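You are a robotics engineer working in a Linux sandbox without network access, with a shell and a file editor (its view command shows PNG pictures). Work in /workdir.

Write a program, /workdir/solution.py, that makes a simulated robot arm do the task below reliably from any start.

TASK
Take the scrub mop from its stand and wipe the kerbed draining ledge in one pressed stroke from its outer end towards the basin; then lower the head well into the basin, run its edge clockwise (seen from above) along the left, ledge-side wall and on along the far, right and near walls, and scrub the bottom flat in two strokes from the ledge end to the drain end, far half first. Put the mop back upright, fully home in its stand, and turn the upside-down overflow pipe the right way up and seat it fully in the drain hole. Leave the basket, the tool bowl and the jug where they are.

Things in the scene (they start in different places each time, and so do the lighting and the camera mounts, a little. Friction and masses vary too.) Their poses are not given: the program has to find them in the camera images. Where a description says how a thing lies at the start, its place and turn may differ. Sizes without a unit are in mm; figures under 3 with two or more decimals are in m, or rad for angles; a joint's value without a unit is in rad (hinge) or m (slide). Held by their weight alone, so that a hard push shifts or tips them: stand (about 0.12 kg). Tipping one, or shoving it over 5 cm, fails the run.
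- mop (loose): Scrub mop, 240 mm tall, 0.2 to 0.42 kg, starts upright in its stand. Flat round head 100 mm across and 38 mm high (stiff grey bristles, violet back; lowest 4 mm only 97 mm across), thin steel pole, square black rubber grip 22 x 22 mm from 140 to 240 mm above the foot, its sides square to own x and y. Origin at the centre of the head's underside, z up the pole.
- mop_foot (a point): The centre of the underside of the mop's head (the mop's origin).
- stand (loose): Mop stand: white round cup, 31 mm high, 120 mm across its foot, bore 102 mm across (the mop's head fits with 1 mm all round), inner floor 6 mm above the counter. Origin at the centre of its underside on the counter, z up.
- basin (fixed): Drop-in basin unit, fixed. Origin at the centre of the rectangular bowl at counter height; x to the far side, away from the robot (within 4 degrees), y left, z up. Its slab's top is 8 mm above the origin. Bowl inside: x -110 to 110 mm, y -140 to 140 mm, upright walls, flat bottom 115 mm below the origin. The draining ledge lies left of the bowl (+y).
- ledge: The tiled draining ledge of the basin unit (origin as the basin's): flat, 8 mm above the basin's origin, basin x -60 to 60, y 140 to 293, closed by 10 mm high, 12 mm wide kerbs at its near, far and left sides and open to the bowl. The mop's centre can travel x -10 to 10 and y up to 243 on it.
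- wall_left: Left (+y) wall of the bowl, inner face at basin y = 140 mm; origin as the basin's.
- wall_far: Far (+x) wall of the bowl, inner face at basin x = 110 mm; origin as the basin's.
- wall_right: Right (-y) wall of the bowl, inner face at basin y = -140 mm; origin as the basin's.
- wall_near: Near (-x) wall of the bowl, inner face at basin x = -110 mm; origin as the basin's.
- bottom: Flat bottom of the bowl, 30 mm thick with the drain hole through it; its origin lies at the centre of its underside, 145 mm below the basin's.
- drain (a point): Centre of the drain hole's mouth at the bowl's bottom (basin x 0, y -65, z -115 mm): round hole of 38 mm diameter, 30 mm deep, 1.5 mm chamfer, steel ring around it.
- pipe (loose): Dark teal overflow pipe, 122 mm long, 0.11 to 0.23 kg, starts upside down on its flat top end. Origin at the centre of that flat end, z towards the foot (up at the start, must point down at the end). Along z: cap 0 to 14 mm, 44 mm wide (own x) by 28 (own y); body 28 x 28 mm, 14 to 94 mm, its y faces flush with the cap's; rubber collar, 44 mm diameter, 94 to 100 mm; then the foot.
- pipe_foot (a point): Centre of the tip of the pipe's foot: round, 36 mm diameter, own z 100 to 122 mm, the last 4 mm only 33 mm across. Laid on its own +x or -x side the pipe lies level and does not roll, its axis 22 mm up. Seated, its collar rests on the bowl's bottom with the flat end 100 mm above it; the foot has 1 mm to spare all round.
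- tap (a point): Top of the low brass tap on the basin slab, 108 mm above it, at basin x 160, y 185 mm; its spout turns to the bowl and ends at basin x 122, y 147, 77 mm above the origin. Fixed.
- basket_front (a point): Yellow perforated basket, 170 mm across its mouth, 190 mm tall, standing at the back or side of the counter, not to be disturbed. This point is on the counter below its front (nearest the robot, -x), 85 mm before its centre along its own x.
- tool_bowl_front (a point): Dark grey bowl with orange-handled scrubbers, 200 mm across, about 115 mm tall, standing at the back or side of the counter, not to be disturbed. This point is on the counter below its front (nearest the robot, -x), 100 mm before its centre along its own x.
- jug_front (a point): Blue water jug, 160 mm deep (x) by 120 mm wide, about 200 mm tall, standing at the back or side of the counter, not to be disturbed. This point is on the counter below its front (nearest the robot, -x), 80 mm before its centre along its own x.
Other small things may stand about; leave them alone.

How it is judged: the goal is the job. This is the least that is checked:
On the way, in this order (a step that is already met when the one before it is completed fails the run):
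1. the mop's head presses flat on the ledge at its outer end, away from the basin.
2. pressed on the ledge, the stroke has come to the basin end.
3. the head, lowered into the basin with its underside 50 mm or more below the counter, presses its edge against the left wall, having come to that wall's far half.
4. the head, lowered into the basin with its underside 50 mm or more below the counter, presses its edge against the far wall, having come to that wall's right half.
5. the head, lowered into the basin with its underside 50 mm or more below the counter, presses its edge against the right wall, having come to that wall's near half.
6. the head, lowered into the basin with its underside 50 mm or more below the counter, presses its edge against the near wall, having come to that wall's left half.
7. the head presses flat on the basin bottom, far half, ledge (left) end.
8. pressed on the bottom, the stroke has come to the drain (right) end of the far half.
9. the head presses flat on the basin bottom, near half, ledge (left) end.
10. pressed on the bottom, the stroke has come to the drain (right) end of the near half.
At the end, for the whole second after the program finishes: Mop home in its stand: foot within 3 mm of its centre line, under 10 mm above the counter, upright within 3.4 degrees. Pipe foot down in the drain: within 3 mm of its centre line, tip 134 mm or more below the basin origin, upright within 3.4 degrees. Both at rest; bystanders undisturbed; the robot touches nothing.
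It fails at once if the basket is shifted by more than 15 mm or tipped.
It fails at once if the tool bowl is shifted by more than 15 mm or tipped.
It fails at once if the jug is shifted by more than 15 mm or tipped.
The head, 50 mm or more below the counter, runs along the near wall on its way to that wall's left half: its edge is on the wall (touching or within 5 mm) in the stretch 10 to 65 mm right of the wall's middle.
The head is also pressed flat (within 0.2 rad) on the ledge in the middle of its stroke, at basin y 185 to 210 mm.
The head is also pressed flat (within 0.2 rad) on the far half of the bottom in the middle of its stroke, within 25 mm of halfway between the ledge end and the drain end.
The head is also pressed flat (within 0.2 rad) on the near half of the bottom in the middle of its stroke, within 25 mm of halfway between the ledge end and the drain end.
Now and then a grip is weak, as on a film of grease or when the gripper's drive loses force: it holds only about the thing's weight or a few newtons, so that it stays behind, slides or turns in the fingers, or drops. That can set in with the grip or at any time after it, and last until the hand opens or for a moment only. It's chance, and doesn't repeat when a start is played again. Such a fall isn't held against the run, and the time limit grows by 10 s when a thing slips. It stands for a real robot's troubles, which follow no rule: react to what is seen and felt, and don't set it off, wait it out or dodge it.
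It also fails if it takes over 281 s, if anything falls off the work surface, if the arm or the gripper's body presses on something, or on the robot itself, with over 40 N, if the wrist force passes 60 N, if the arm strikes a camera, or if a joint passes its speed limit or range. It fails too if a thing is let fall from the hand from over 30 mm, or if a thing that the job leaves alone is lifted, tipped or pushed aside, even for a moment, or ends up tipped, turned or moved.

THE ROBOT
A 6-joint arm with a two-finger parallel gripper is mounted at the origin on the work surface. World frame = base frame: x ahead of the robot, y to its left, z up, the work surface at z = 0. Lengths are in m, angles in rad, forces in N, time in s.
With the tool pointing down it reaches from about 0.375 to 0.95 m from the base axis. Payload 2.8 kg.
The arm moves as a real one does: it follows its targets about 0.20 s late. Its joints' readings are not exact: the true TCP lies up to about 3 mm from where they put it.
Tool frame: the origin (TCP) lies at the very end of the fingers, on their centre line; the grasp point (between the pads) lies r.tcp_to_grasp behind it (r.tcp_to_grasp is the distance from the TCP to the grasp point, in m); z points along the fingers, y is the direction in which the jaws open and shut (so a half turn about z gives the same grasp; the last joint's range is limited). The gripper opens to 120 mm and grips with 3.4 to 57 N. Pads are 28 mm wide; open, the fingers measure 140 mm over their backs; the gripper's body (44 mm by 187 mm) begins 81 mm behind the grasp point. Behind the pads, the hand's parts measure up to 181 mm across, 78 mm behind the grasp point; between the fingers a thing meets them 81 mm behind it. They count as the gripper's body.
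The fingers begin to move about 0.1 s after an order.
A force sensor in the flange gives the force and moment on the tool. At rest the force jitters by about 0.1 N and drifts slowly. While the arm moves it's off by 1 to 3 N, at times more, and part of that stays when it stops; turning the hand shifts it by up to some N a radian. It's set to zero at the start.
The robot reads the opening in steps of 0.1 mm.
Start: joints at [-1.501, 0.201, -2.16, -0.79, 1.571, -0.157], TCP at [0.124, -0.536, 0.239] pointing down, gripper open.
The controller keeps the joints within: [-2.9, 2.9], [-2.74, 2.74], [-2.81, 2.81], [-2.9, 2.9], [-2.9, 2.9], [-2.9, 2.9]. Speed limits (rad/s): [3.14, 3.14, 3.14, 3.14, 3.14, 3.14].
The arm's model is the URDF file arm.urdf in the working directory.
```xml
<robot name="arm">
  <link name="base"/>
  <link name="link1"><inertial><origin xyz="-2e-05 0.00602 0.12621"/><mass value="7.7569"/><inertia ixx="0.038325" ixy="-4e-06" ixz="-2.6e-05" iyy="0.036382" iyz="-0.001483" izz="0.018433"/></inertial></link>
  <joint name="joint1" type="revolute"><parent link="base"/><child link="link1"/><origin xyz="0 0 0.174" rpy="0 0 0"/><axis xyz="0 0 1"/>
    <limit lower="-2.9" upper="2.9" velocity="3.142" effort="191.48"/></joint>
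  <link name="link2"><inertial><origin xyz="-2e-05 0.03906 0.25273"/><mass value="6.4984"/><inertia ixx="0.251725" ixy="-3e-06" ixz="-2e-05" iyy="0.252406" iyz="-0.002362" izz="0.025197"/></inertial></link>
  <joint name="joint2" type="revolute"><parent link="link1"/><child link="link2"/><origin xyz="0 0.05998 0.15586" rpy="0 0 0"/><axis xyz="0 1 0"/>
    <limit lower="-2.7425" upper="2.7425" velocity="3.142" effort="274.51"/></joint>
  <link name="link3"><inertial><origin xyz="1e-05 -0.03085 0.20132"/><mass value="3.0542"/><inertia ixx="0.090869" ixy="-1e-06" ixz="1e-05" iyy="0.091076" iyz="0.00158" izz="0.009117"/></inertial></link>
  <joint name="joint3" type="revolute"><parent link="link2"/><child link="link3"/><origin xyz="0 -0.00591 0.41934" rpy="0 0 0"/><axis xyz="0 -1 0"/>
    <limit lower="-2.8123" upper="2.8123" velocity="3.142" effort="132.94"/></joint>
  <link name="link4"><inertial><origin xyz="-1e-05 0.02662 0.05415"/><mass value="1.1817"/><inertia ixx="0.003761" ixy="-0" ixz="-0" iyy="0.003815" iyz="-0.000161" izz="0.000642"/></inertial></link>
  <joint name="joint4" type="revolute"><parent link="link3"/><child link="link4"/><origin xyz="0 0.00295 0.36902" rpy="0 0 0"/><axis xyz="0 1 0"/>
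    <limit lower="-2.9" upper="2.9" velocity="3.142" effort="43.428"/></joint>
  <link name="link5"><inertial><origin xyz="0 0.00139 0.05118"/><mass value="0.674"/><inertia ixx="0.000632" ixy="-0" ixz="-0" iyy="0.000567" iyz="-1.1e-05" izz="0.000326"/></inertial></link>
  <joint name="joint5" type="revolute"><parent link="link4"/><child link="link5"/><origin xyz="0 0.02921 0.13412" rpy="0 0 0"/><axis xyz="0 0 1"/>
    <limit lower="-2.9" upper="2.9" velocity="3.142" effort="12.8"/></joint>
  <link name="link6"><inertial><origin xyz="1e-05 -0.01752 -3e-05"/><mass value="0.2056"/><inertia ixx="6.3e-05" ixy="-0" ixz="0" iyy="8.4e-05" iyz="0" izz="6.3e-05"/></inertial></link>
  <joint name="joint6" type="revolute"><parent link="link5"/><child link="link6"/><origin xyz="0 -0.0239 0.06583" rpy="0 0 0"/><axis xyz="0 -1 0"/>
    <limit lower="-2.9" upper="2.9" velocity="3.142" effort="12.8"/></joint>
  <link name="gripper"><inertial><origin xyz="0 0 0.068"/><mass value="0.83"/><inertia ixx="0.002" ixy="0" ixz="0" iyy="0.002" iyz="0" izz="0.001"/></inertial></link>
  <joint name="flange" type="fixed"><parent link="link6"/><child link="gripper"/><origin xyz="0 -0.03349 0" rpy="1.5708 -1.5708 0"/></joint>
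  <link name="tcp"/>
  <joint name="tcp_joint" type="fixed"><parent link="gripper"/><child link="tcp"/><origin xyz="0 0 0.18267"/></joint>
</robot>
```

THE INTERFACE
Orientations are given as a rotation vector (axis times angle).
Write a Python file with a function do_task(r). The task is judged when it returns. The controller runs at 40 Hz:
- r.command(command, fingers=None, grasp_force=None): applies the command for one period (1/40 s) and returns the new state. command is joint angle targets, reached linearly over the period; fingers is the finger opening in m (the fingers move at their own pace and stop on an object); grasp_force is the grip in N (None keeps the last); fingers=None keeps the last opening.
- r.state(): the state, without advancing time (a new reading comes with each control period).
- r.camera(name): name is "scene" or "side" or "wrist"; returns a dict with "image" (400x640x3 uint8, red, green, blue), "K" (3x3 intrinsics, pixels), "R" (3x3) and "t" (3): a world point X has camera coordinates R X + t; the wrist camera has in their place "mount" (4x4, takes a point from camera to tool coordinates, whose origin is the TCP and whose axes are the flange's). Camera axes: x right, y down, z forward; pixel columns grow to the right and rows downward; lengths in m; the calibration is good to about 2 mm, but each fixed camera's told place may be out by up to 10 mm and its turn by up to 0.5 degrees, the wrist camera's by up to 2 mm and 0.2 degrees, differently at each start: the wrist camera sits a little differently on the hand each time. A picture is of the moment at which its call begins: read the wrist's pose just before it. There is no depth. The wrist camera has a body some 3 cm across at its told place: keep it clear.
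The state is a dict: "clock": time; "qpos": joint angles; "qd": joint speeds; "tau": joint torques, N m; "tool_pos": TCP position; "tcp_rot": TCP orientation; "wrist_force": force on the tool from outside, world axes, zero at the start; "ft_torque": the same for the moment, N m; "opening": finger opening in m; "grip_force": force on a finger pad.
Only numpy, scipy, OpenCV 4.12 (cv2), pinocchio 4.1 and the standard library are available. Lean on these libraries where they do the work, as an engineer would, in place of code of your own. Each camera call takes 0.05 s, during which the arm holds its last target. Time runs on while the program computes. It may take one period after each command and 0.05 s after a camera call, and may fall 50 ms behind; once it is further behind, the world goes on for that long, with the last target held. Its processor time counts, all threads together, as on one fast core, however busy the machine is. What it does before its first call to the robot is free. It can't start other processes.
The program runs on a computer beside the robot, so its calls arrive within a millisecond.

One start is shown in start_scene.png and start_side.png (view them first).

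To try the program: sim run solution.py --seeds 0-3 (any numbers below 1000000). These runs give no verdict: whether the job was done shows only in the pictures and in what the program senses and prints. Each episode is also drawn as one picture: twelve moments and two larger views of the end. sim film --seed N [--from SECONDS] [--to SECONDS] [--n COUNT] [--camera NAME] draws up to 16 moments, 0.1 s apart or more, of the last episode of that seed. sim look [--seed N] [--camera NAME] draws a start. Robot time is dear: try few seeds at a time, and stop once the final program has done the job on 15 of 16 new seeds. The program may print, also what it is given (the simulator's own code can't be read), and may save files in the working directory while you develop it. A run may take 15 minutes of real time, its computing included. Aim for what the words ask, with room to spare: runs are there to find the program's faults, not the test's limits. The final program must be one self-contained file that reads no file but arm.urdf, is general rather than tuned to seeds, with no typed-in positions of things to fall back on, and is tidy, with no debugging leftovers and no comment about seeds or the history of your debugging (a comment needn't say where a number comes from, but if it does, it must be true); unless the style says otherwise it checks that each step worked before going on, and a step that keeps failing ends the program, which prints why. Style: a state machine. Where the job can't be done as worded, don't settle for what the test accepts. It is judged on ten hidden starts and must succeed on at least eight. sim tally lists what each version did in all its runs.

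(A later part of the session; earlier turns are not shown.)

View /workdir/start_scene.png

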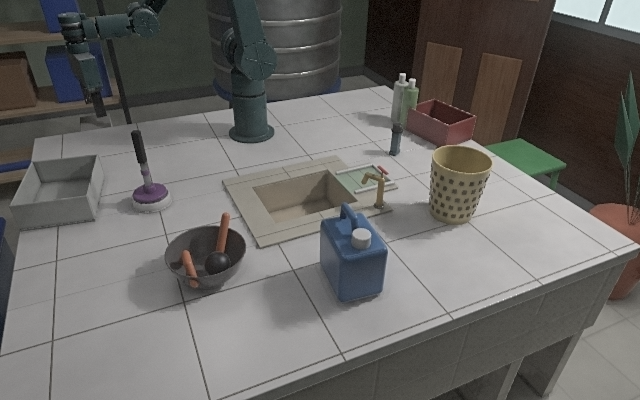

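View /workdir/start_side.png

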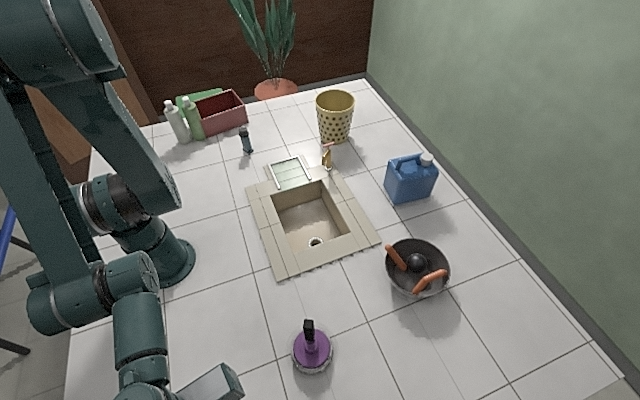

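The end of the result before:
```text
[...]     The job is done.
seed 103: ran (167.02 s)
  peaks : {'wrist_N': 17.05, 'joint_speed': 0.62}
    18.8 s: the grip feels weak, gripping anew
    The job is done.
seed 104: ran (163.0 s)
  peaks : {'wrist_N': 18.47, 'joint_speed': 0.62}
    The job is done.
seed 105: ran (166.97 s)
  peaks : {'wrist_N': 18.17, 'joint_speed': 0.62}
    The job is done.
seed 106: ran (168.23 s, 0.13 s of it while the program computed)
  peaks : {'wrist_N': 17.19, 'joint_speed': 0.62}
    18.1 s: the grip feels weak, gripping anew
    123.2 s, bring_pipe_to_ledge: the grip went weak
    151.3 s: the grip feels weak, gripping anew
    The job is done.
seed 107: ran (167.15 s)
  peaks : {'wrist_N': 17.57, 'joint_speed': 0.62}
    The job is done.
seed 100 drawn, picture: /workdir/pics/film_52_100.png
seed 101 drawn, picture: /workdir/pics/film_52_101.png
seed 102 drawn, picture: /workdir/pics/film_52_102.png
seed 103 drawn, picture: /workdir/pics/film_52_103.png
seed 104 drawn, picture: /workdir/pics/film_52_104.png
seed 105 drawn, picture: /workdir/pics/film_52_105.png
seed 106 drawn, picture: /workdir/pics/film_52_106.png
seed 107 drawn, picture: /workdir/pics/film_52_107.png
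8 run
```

```bash
cd /workdir; cat > ends.py <<'E'
import cv2,numpy as np,sys,glob
o=[]
for s in range(int(sys.argv[1]),int(sys.argv[2])+1):
    im=cv2.imread(sorted(glob.glob(f'pics/film_*_{s}.png'))[-1]); e=im[675:]
    a=cv2.resize(np.vstack([im[:225,:300],im[450:675,900:]]),(300,e.shape[0])); e=np.hstack([a,e[:,200:420],e[:,600:]]); cv2.putText(e,str(s),(320,440),0,1,(0,255,255),2); o.append(e)
cv2.imwrite('m1.png',np.vstack([np.hstack(o[i:i+2]) for i in range(0,len(o),2)]))
E
python3 ends.py 100 107; sim film --seed 101 --from 34 --to 56 --n 12 --camera wrist
```

View /workdir/m1.png

```text
picture: /workdir/pics/part_2_101.png
```

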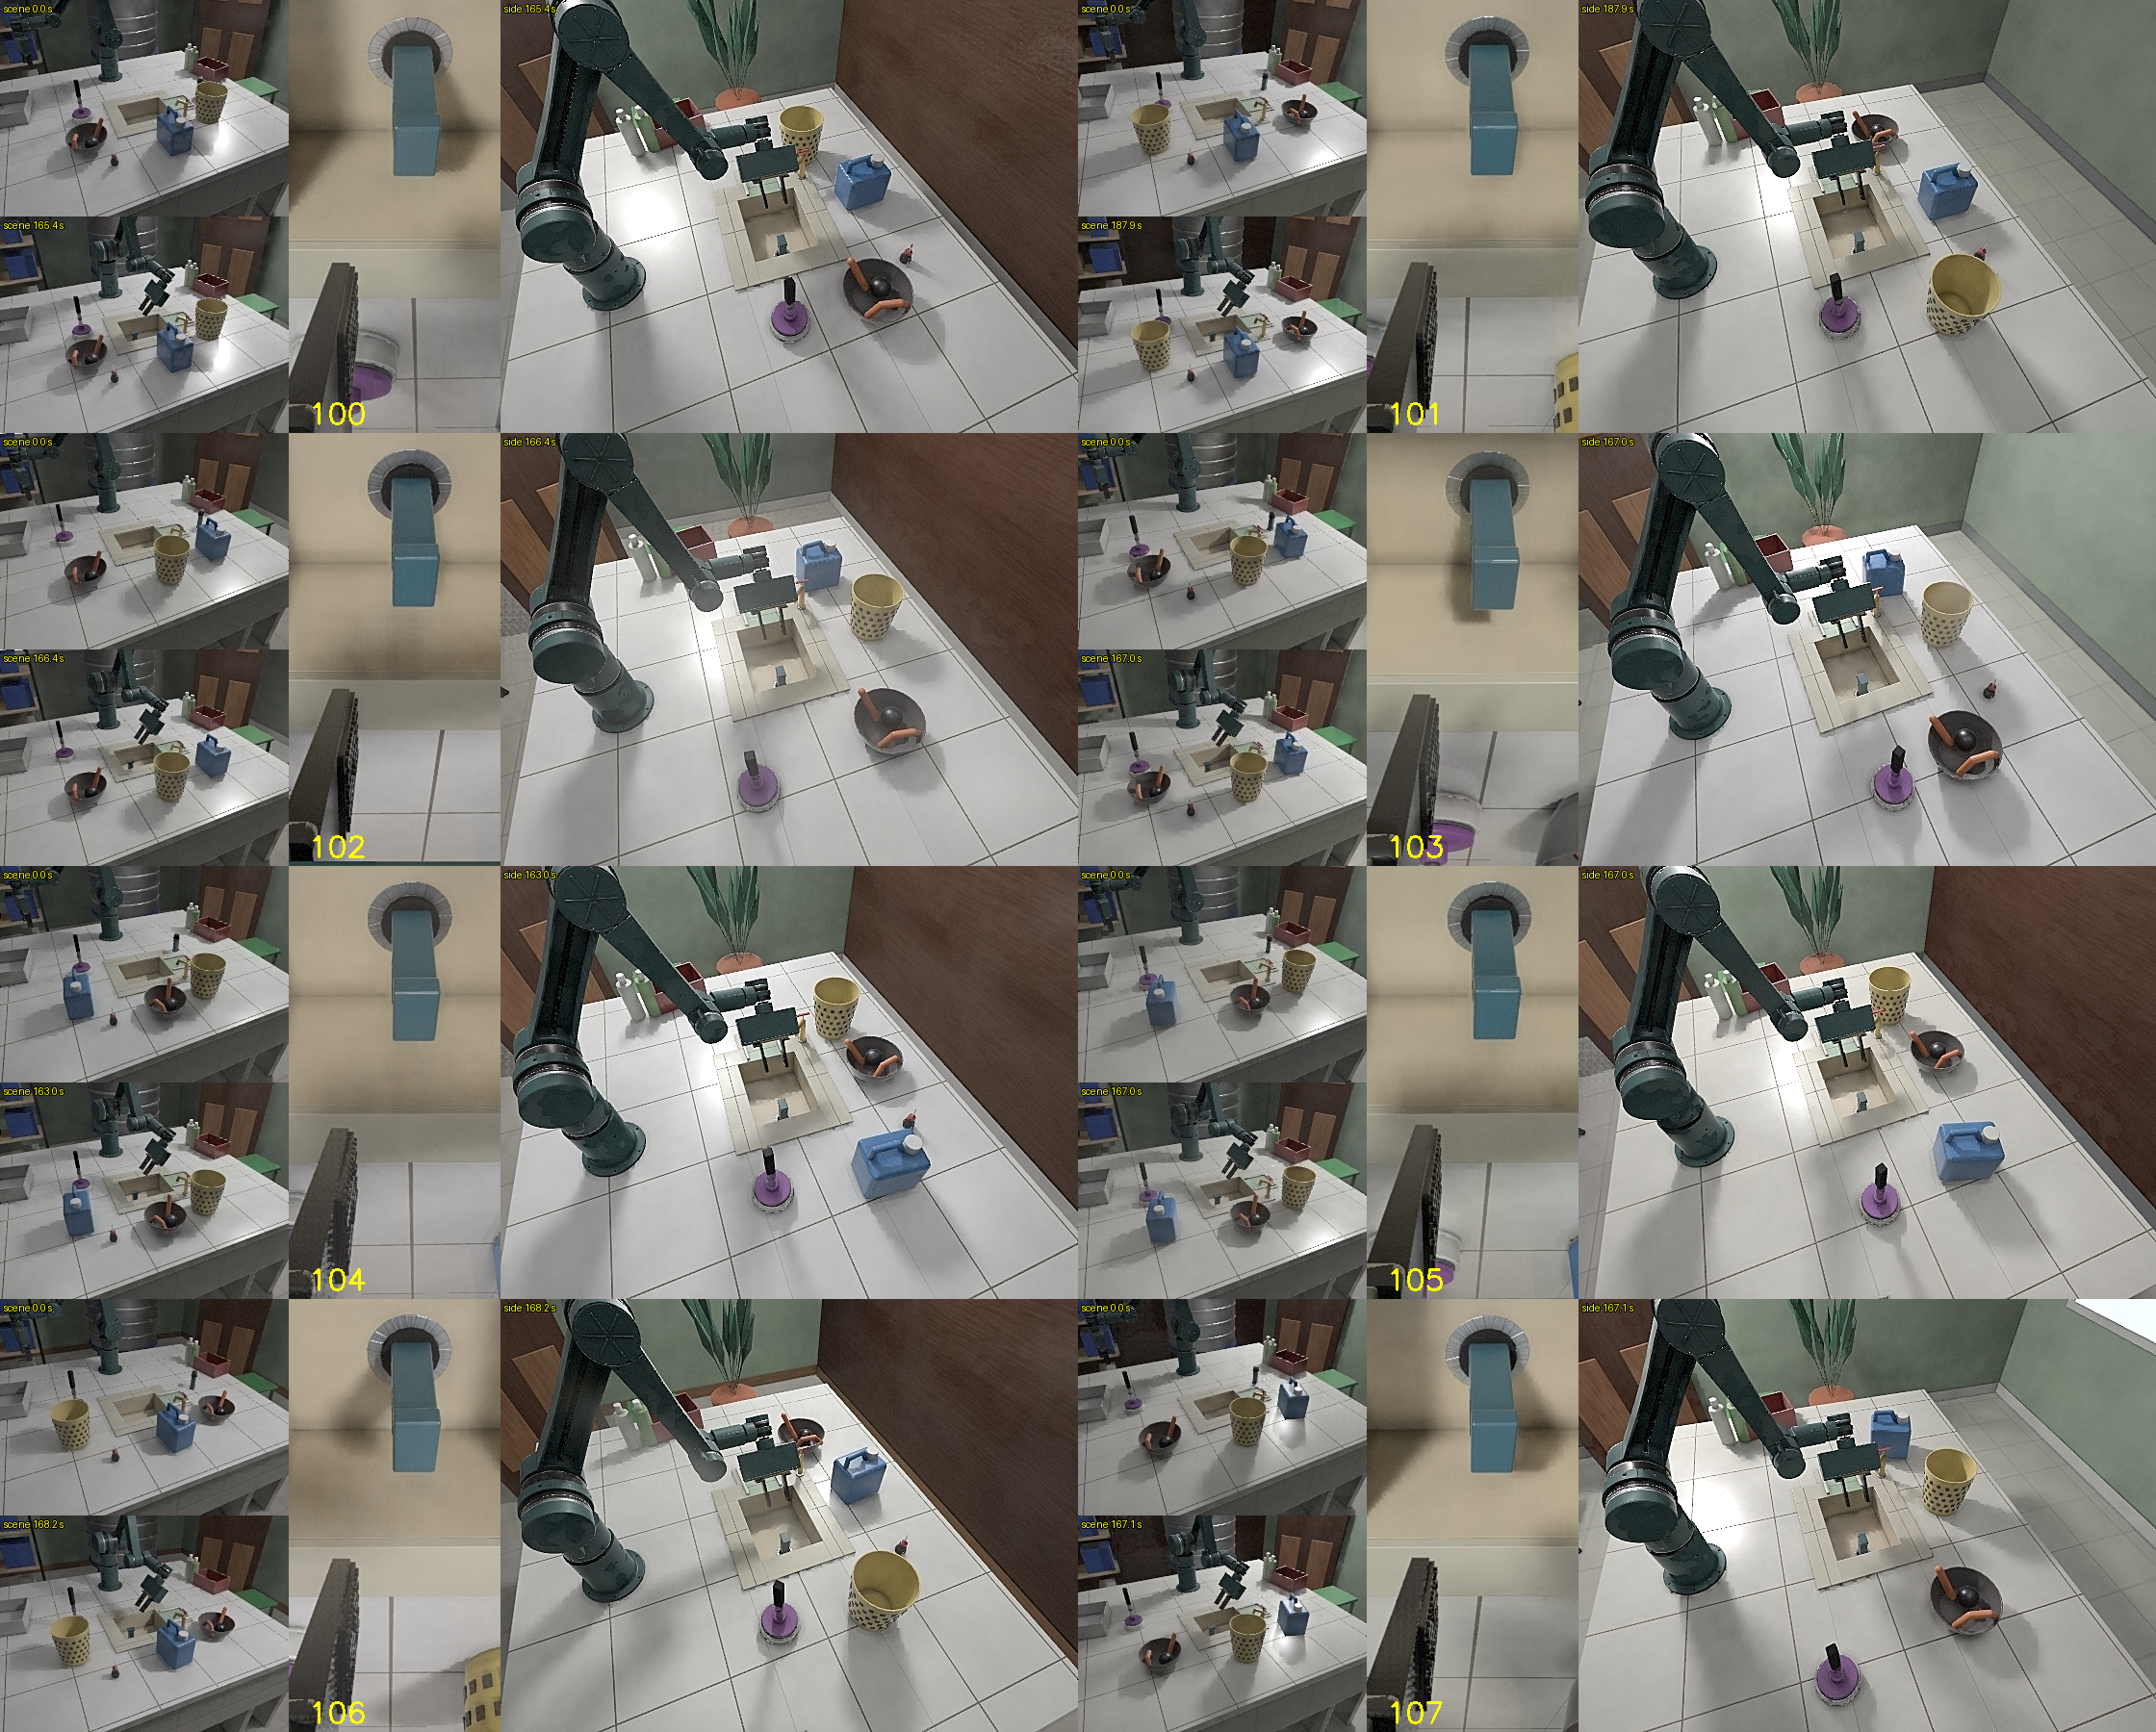

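View /workdir/pics/part_2_101.png

```bash
cd /workdir; sim run solution.py --seeds 108-115 | grep -v 'printed\|drawn' | sed 's/(forces.*limit)//'; python3 ends.py 108 115
```

View /workdir/m1.png

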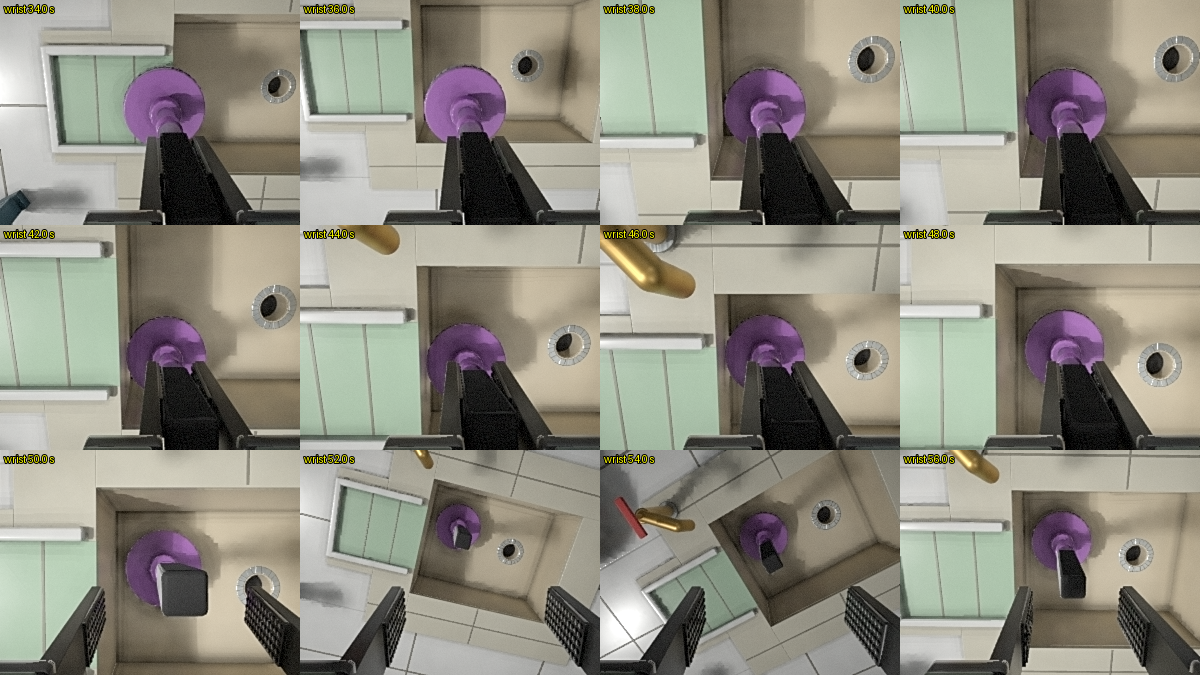

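```text
seed 108: ran (167.4 s)
  peaks : {'wrist_N': 18.11, 'joint_speed': 0.61}
    The job is done.
seed 109: ran (168.02 s)
  peaks : {'wrist_N': 16.99, 'joint_speed': 0.62}
    The job is done.
seed 110: ran (189.45 s)
  peaks : {'wrist_N': 17.55, 'joint_speed': 0.62}
    45.7 s, wipe_walls: the mop has moved in the fingers
    The job is done.
seed 111: ran (167.35 s)
  peaks : {'wrist_N': 18.2, 'joint_speed': 0.62}
    The job is done.
seed 112: ran (166.32 s)
  peaks : {'wrist_N': 17.8, 'joint_speed': 0.62}
    The job is done.
seed 113: ran (165.57 s)
  peaks : {'wrist_N': 16.87, 'joint_speed': 0.62}
    The job is done.
seed 114: ran (171.75 s)
  peaks : {'wrist_N': 17.3, 'joint_speed': 0.62}
    The job is done.
seed 115: ran (164.17 s)
  peaks : {'wrist_N': 16.17, 'joint_speed': 0.62}
    The job is done.
8 run
```

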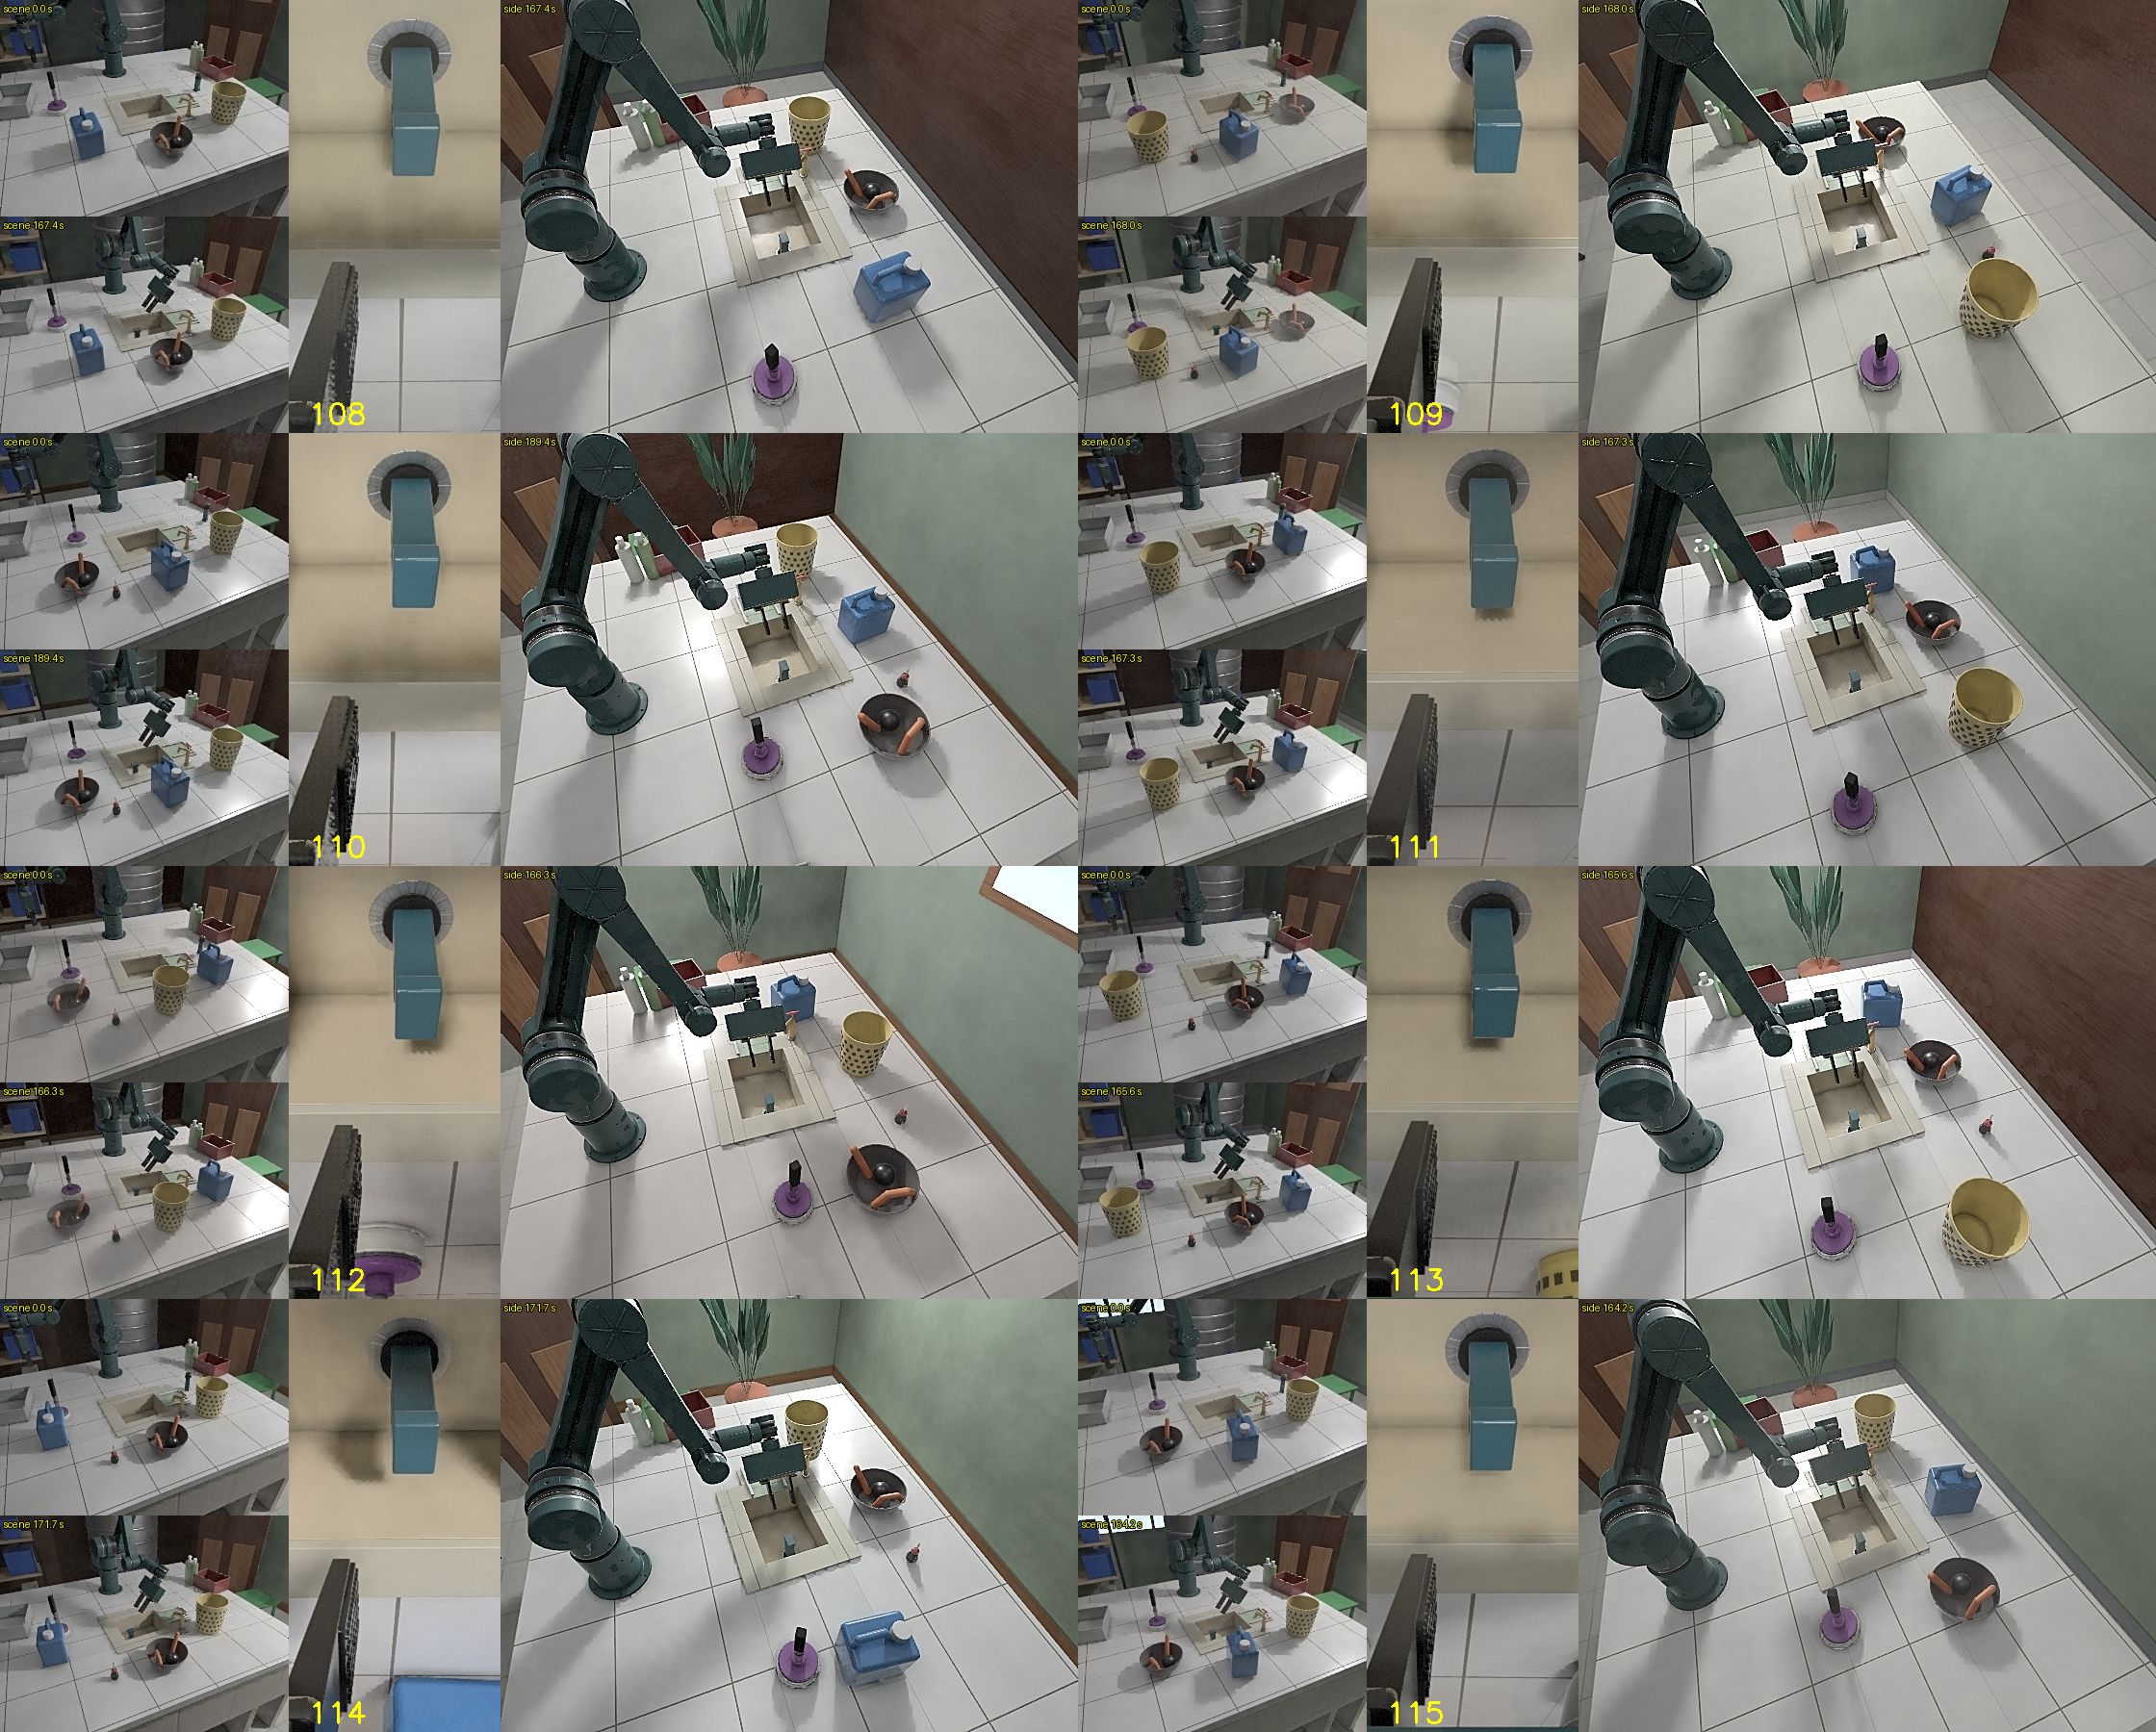

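```bash
cd /workdir; a=$(sim film --seed 114 --from 20 --to 25 --n 8 --camera side | awk '{print $2}'); b=$(sim film --seed 114 --from 96 --to 101 --n 8 --camera wrist| awk '{print $2}'); c=$(sim film --seed 114 --from 20 --to 25 --n 8 --camera wrist| awk '{print $2}'); python3 -c "
import cv2,numpy as np
cv2.imwrite('m2.png',np.vstack([cv2.imread(f) for f in ('$a','$c','$b')]))"; sim tally solution.py; grep -n 'open(\|seed\|pickle\|^import\|^from' solution.py | grep -v 'arm.open\|self.open'; wc -l solution.py
```

View /workdir/m2.png

```text
versions 1-2: 9 runs
version 3, p0.py: 8 runs, on seeds 0-7; peak wrist force 0 N, highest fall 0 mm, largest shift of a thing to be left alone 0 mm
version 4, p1.py: 2 runs, on seeds 2-3; peak wrist force 2 N, highest fall 0 mm, largest shift of a thing to be left alone 0 mm
version 5, p2.py: 1 runs, on seeds 2; peak wrist force 17 N, highest fall 0 mm, largest shift of a thing to be left alone 0 mm
version 6, dbg.py: 1 runs, on seeds 2; peak wrist force 10 N, highest fall 0 mm, largest shift of a thing to be left alone 0 mm
version 7, dbg.py: 1 runs, on seeds 2; peak wrist force 60 N, highest fall 3 mm, largest shift of a thing to be left alone 0 mm
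version 8, dbg.py: 3 runs, on seeds 2-4; peak wrist force 18 N, highest fall 2 mm, largest shift of a thing to be left alone 0 mm
version 9, dbg.py: 6 runs, on seeds 5-10; peak wrist force 19 N, highest fall 0 mm, largest shift of a thing to be left alone 0 mm
version 10, flt.py: 3 runs, on seeds 0-2; peak wrist force 17 N, highest fall 103 mm, largest shift of a thing to be left alone 0 mm
version 11, flt.py: 3 runs, on seeds 1-3; peak wrist force 18 N, highest fall 136 mm, largest shift of a thing to be left alone 0 mm
version 12, dbg.py: 4 runs, on seeds 11-14; peak wrist force 18 N, highest fall 2 mm, largest shift of a thing to be left alone 13 mm
version 13, dbg.py: 3 runs, on seeds 11,14-15; peak wrist force 18 N, highest fall 0 mm, largest shift of a thing to be left alone 0 mm
version 14, solution.py as it stands: 16 runs, on seeds 100-115; peak wrist force 19 N, highest fall 1 mm, largest shift of a thing to be left alone 0 mm
7:from collections import Counter
8:from itertools import product
10:import cv2
11:import numpy as np
12:import pinocchio as pin
13:from scipy import ndimage
478:    def open(self, width):
1111 solution.py
```

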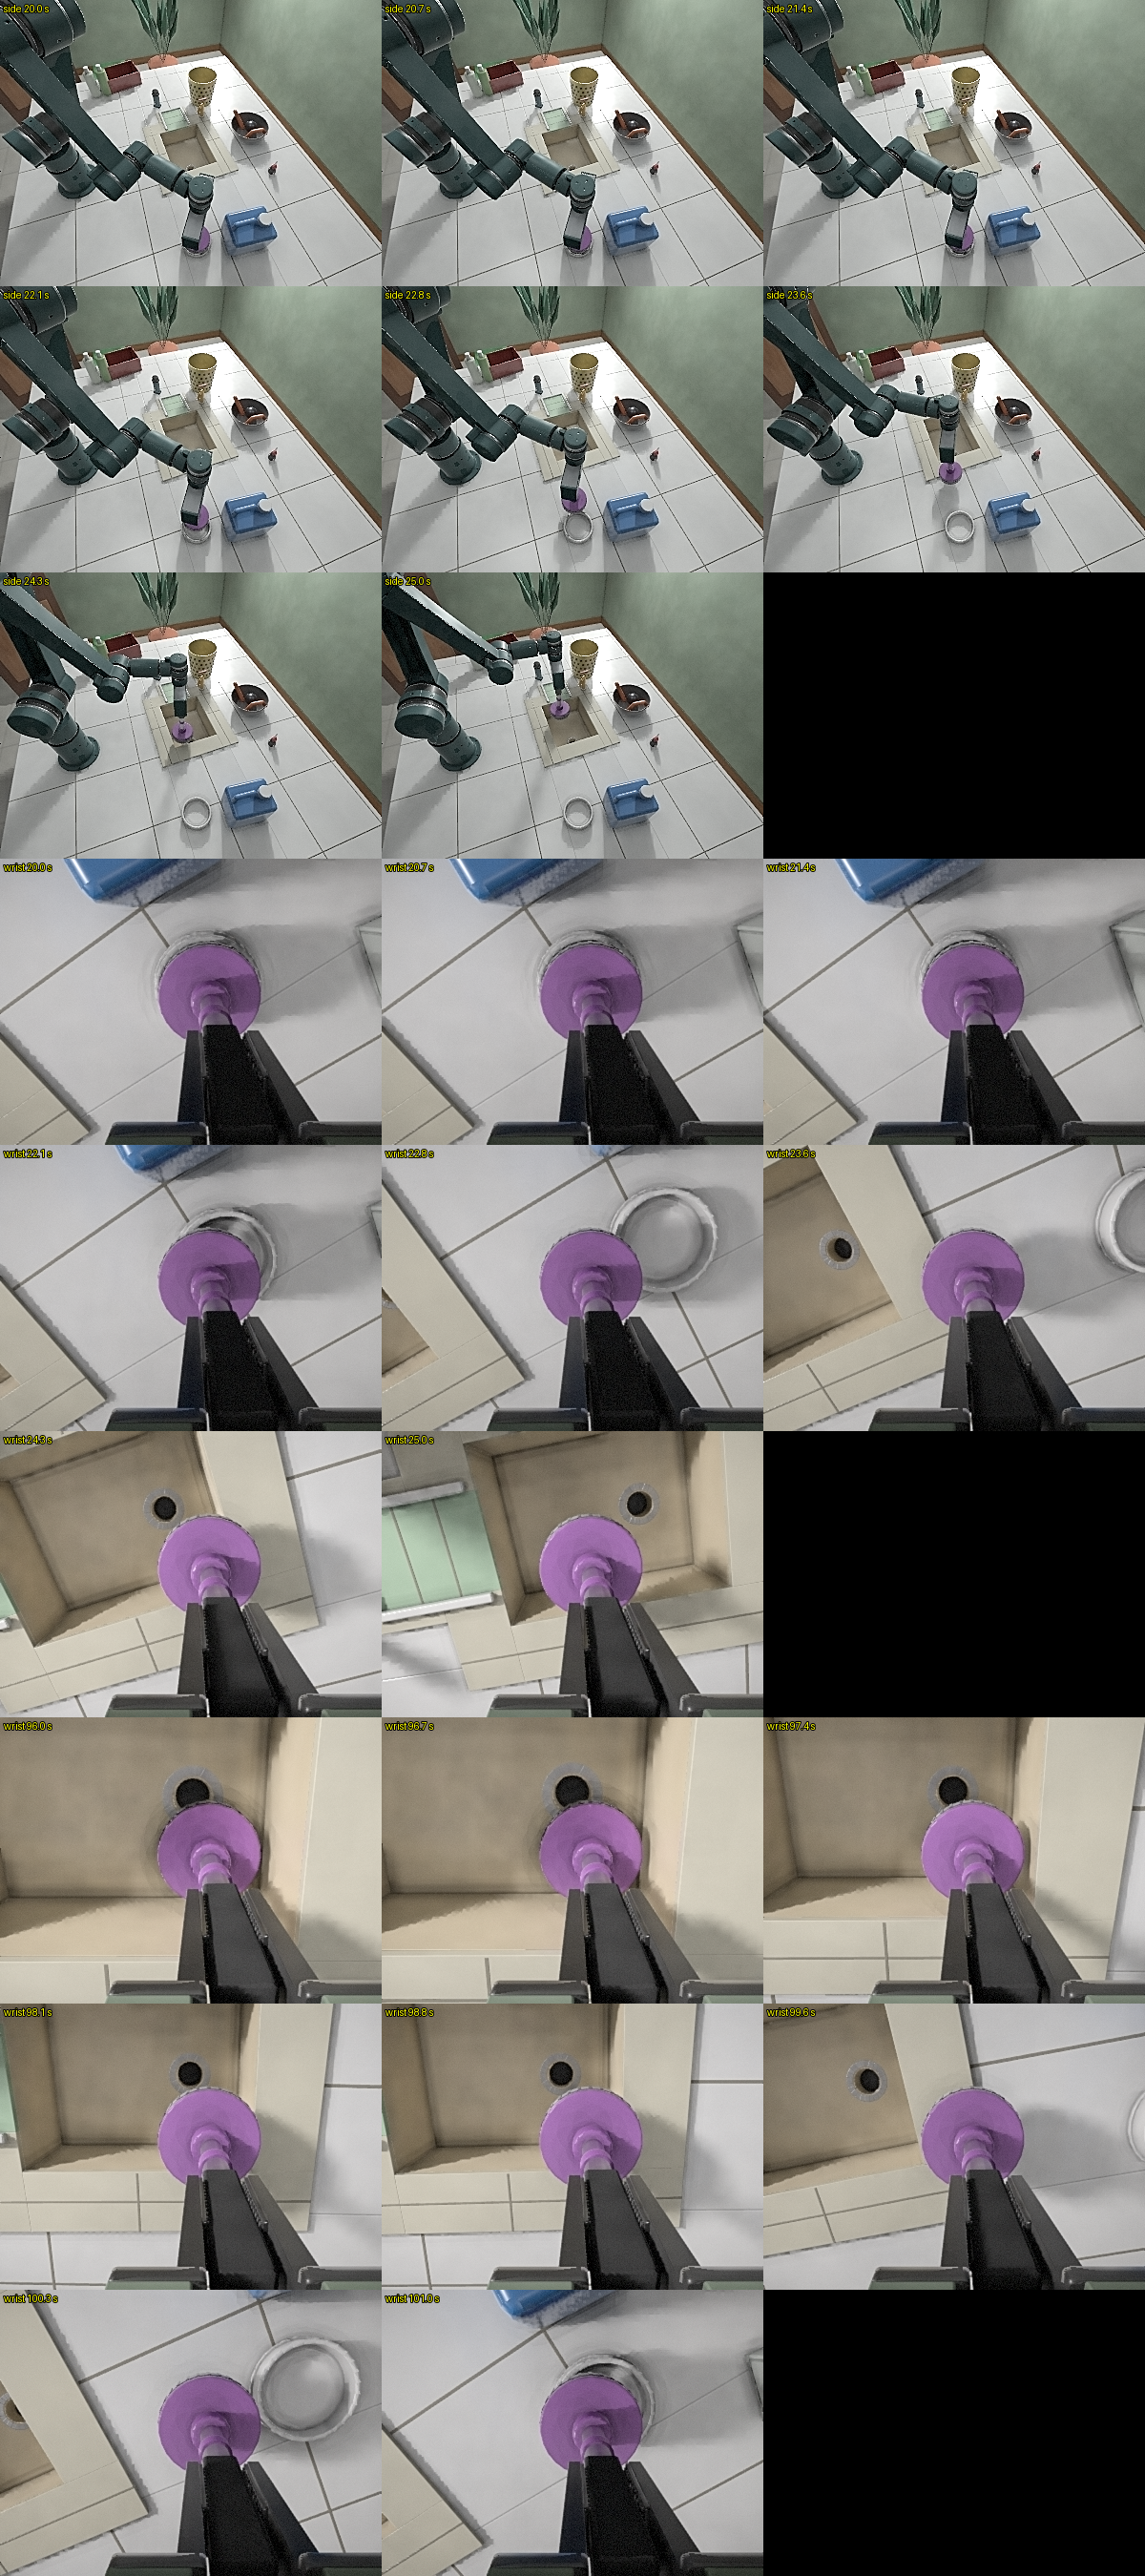

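```bash
cd /workdir; python3 -c "
import cv2,numpy as np
o=[]
for s in (11,12,13,14):
    im=cv2.imread(f'pics/film_41_{s}.png'); a,b=im[:225,:300],im[450:675,900:]
    o.append(cv2.resize(np.hstack([a,b,cv2.convertScaleAbs(cv2.absdiff(a,b),alpha=4)]),None,fx=2,fy=2,interpolation=2))
cv2.imwrite('m2.png',np.vstack(o))"
```

View /workdir/m2.png

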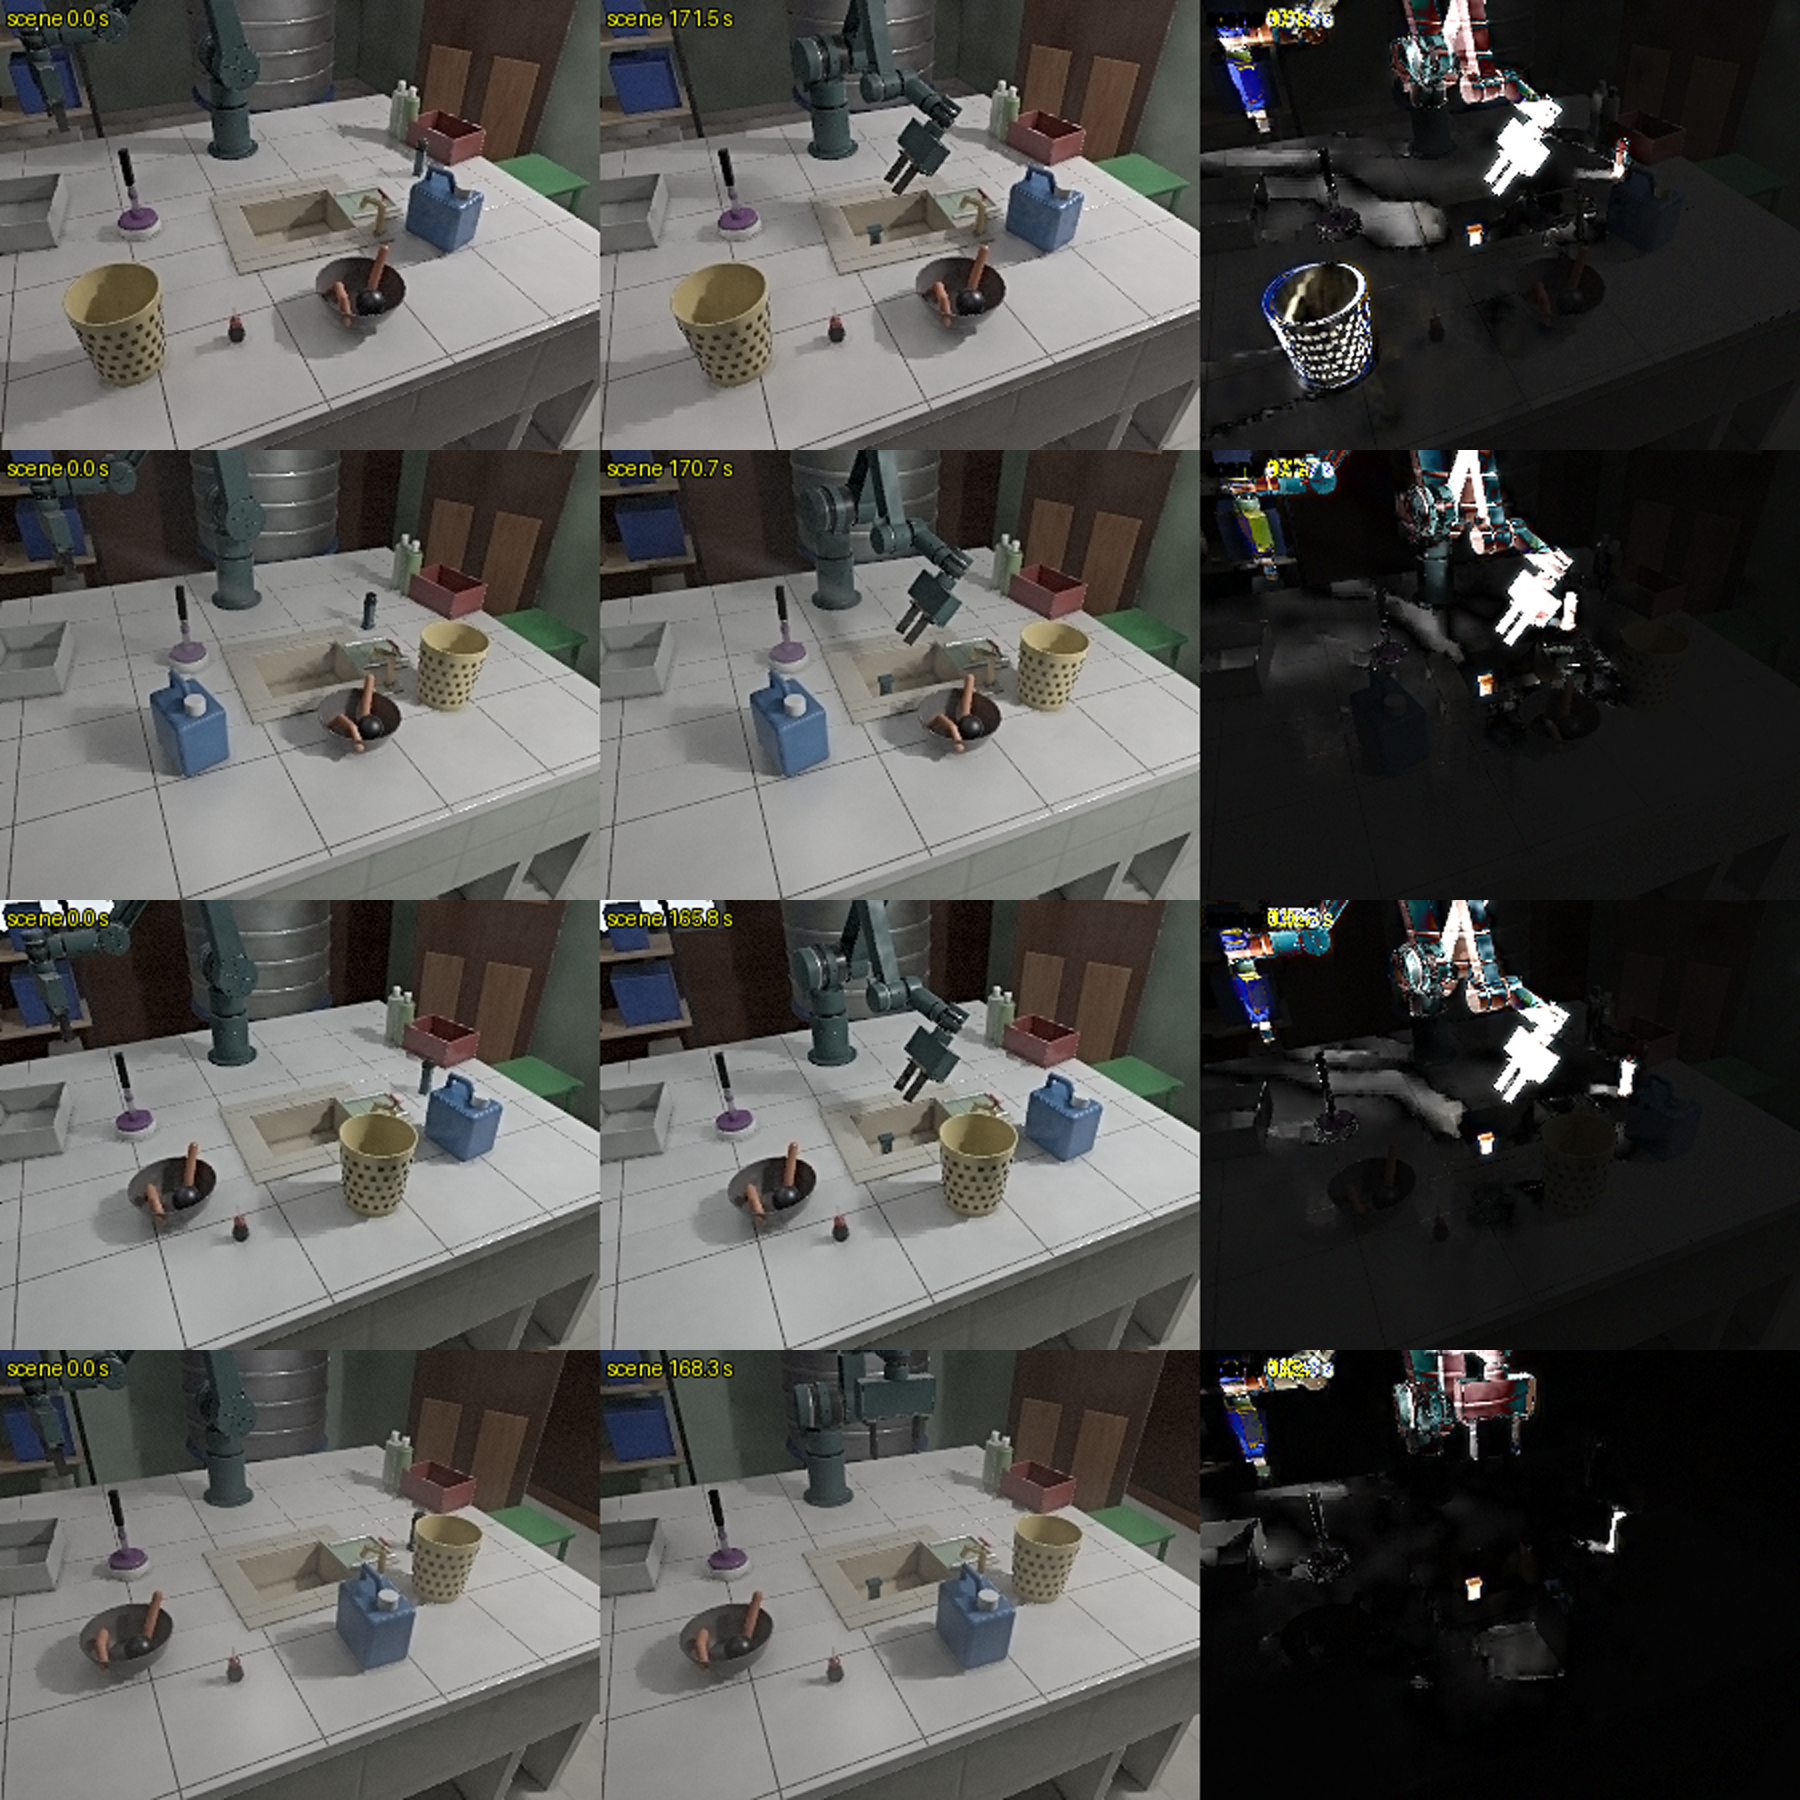

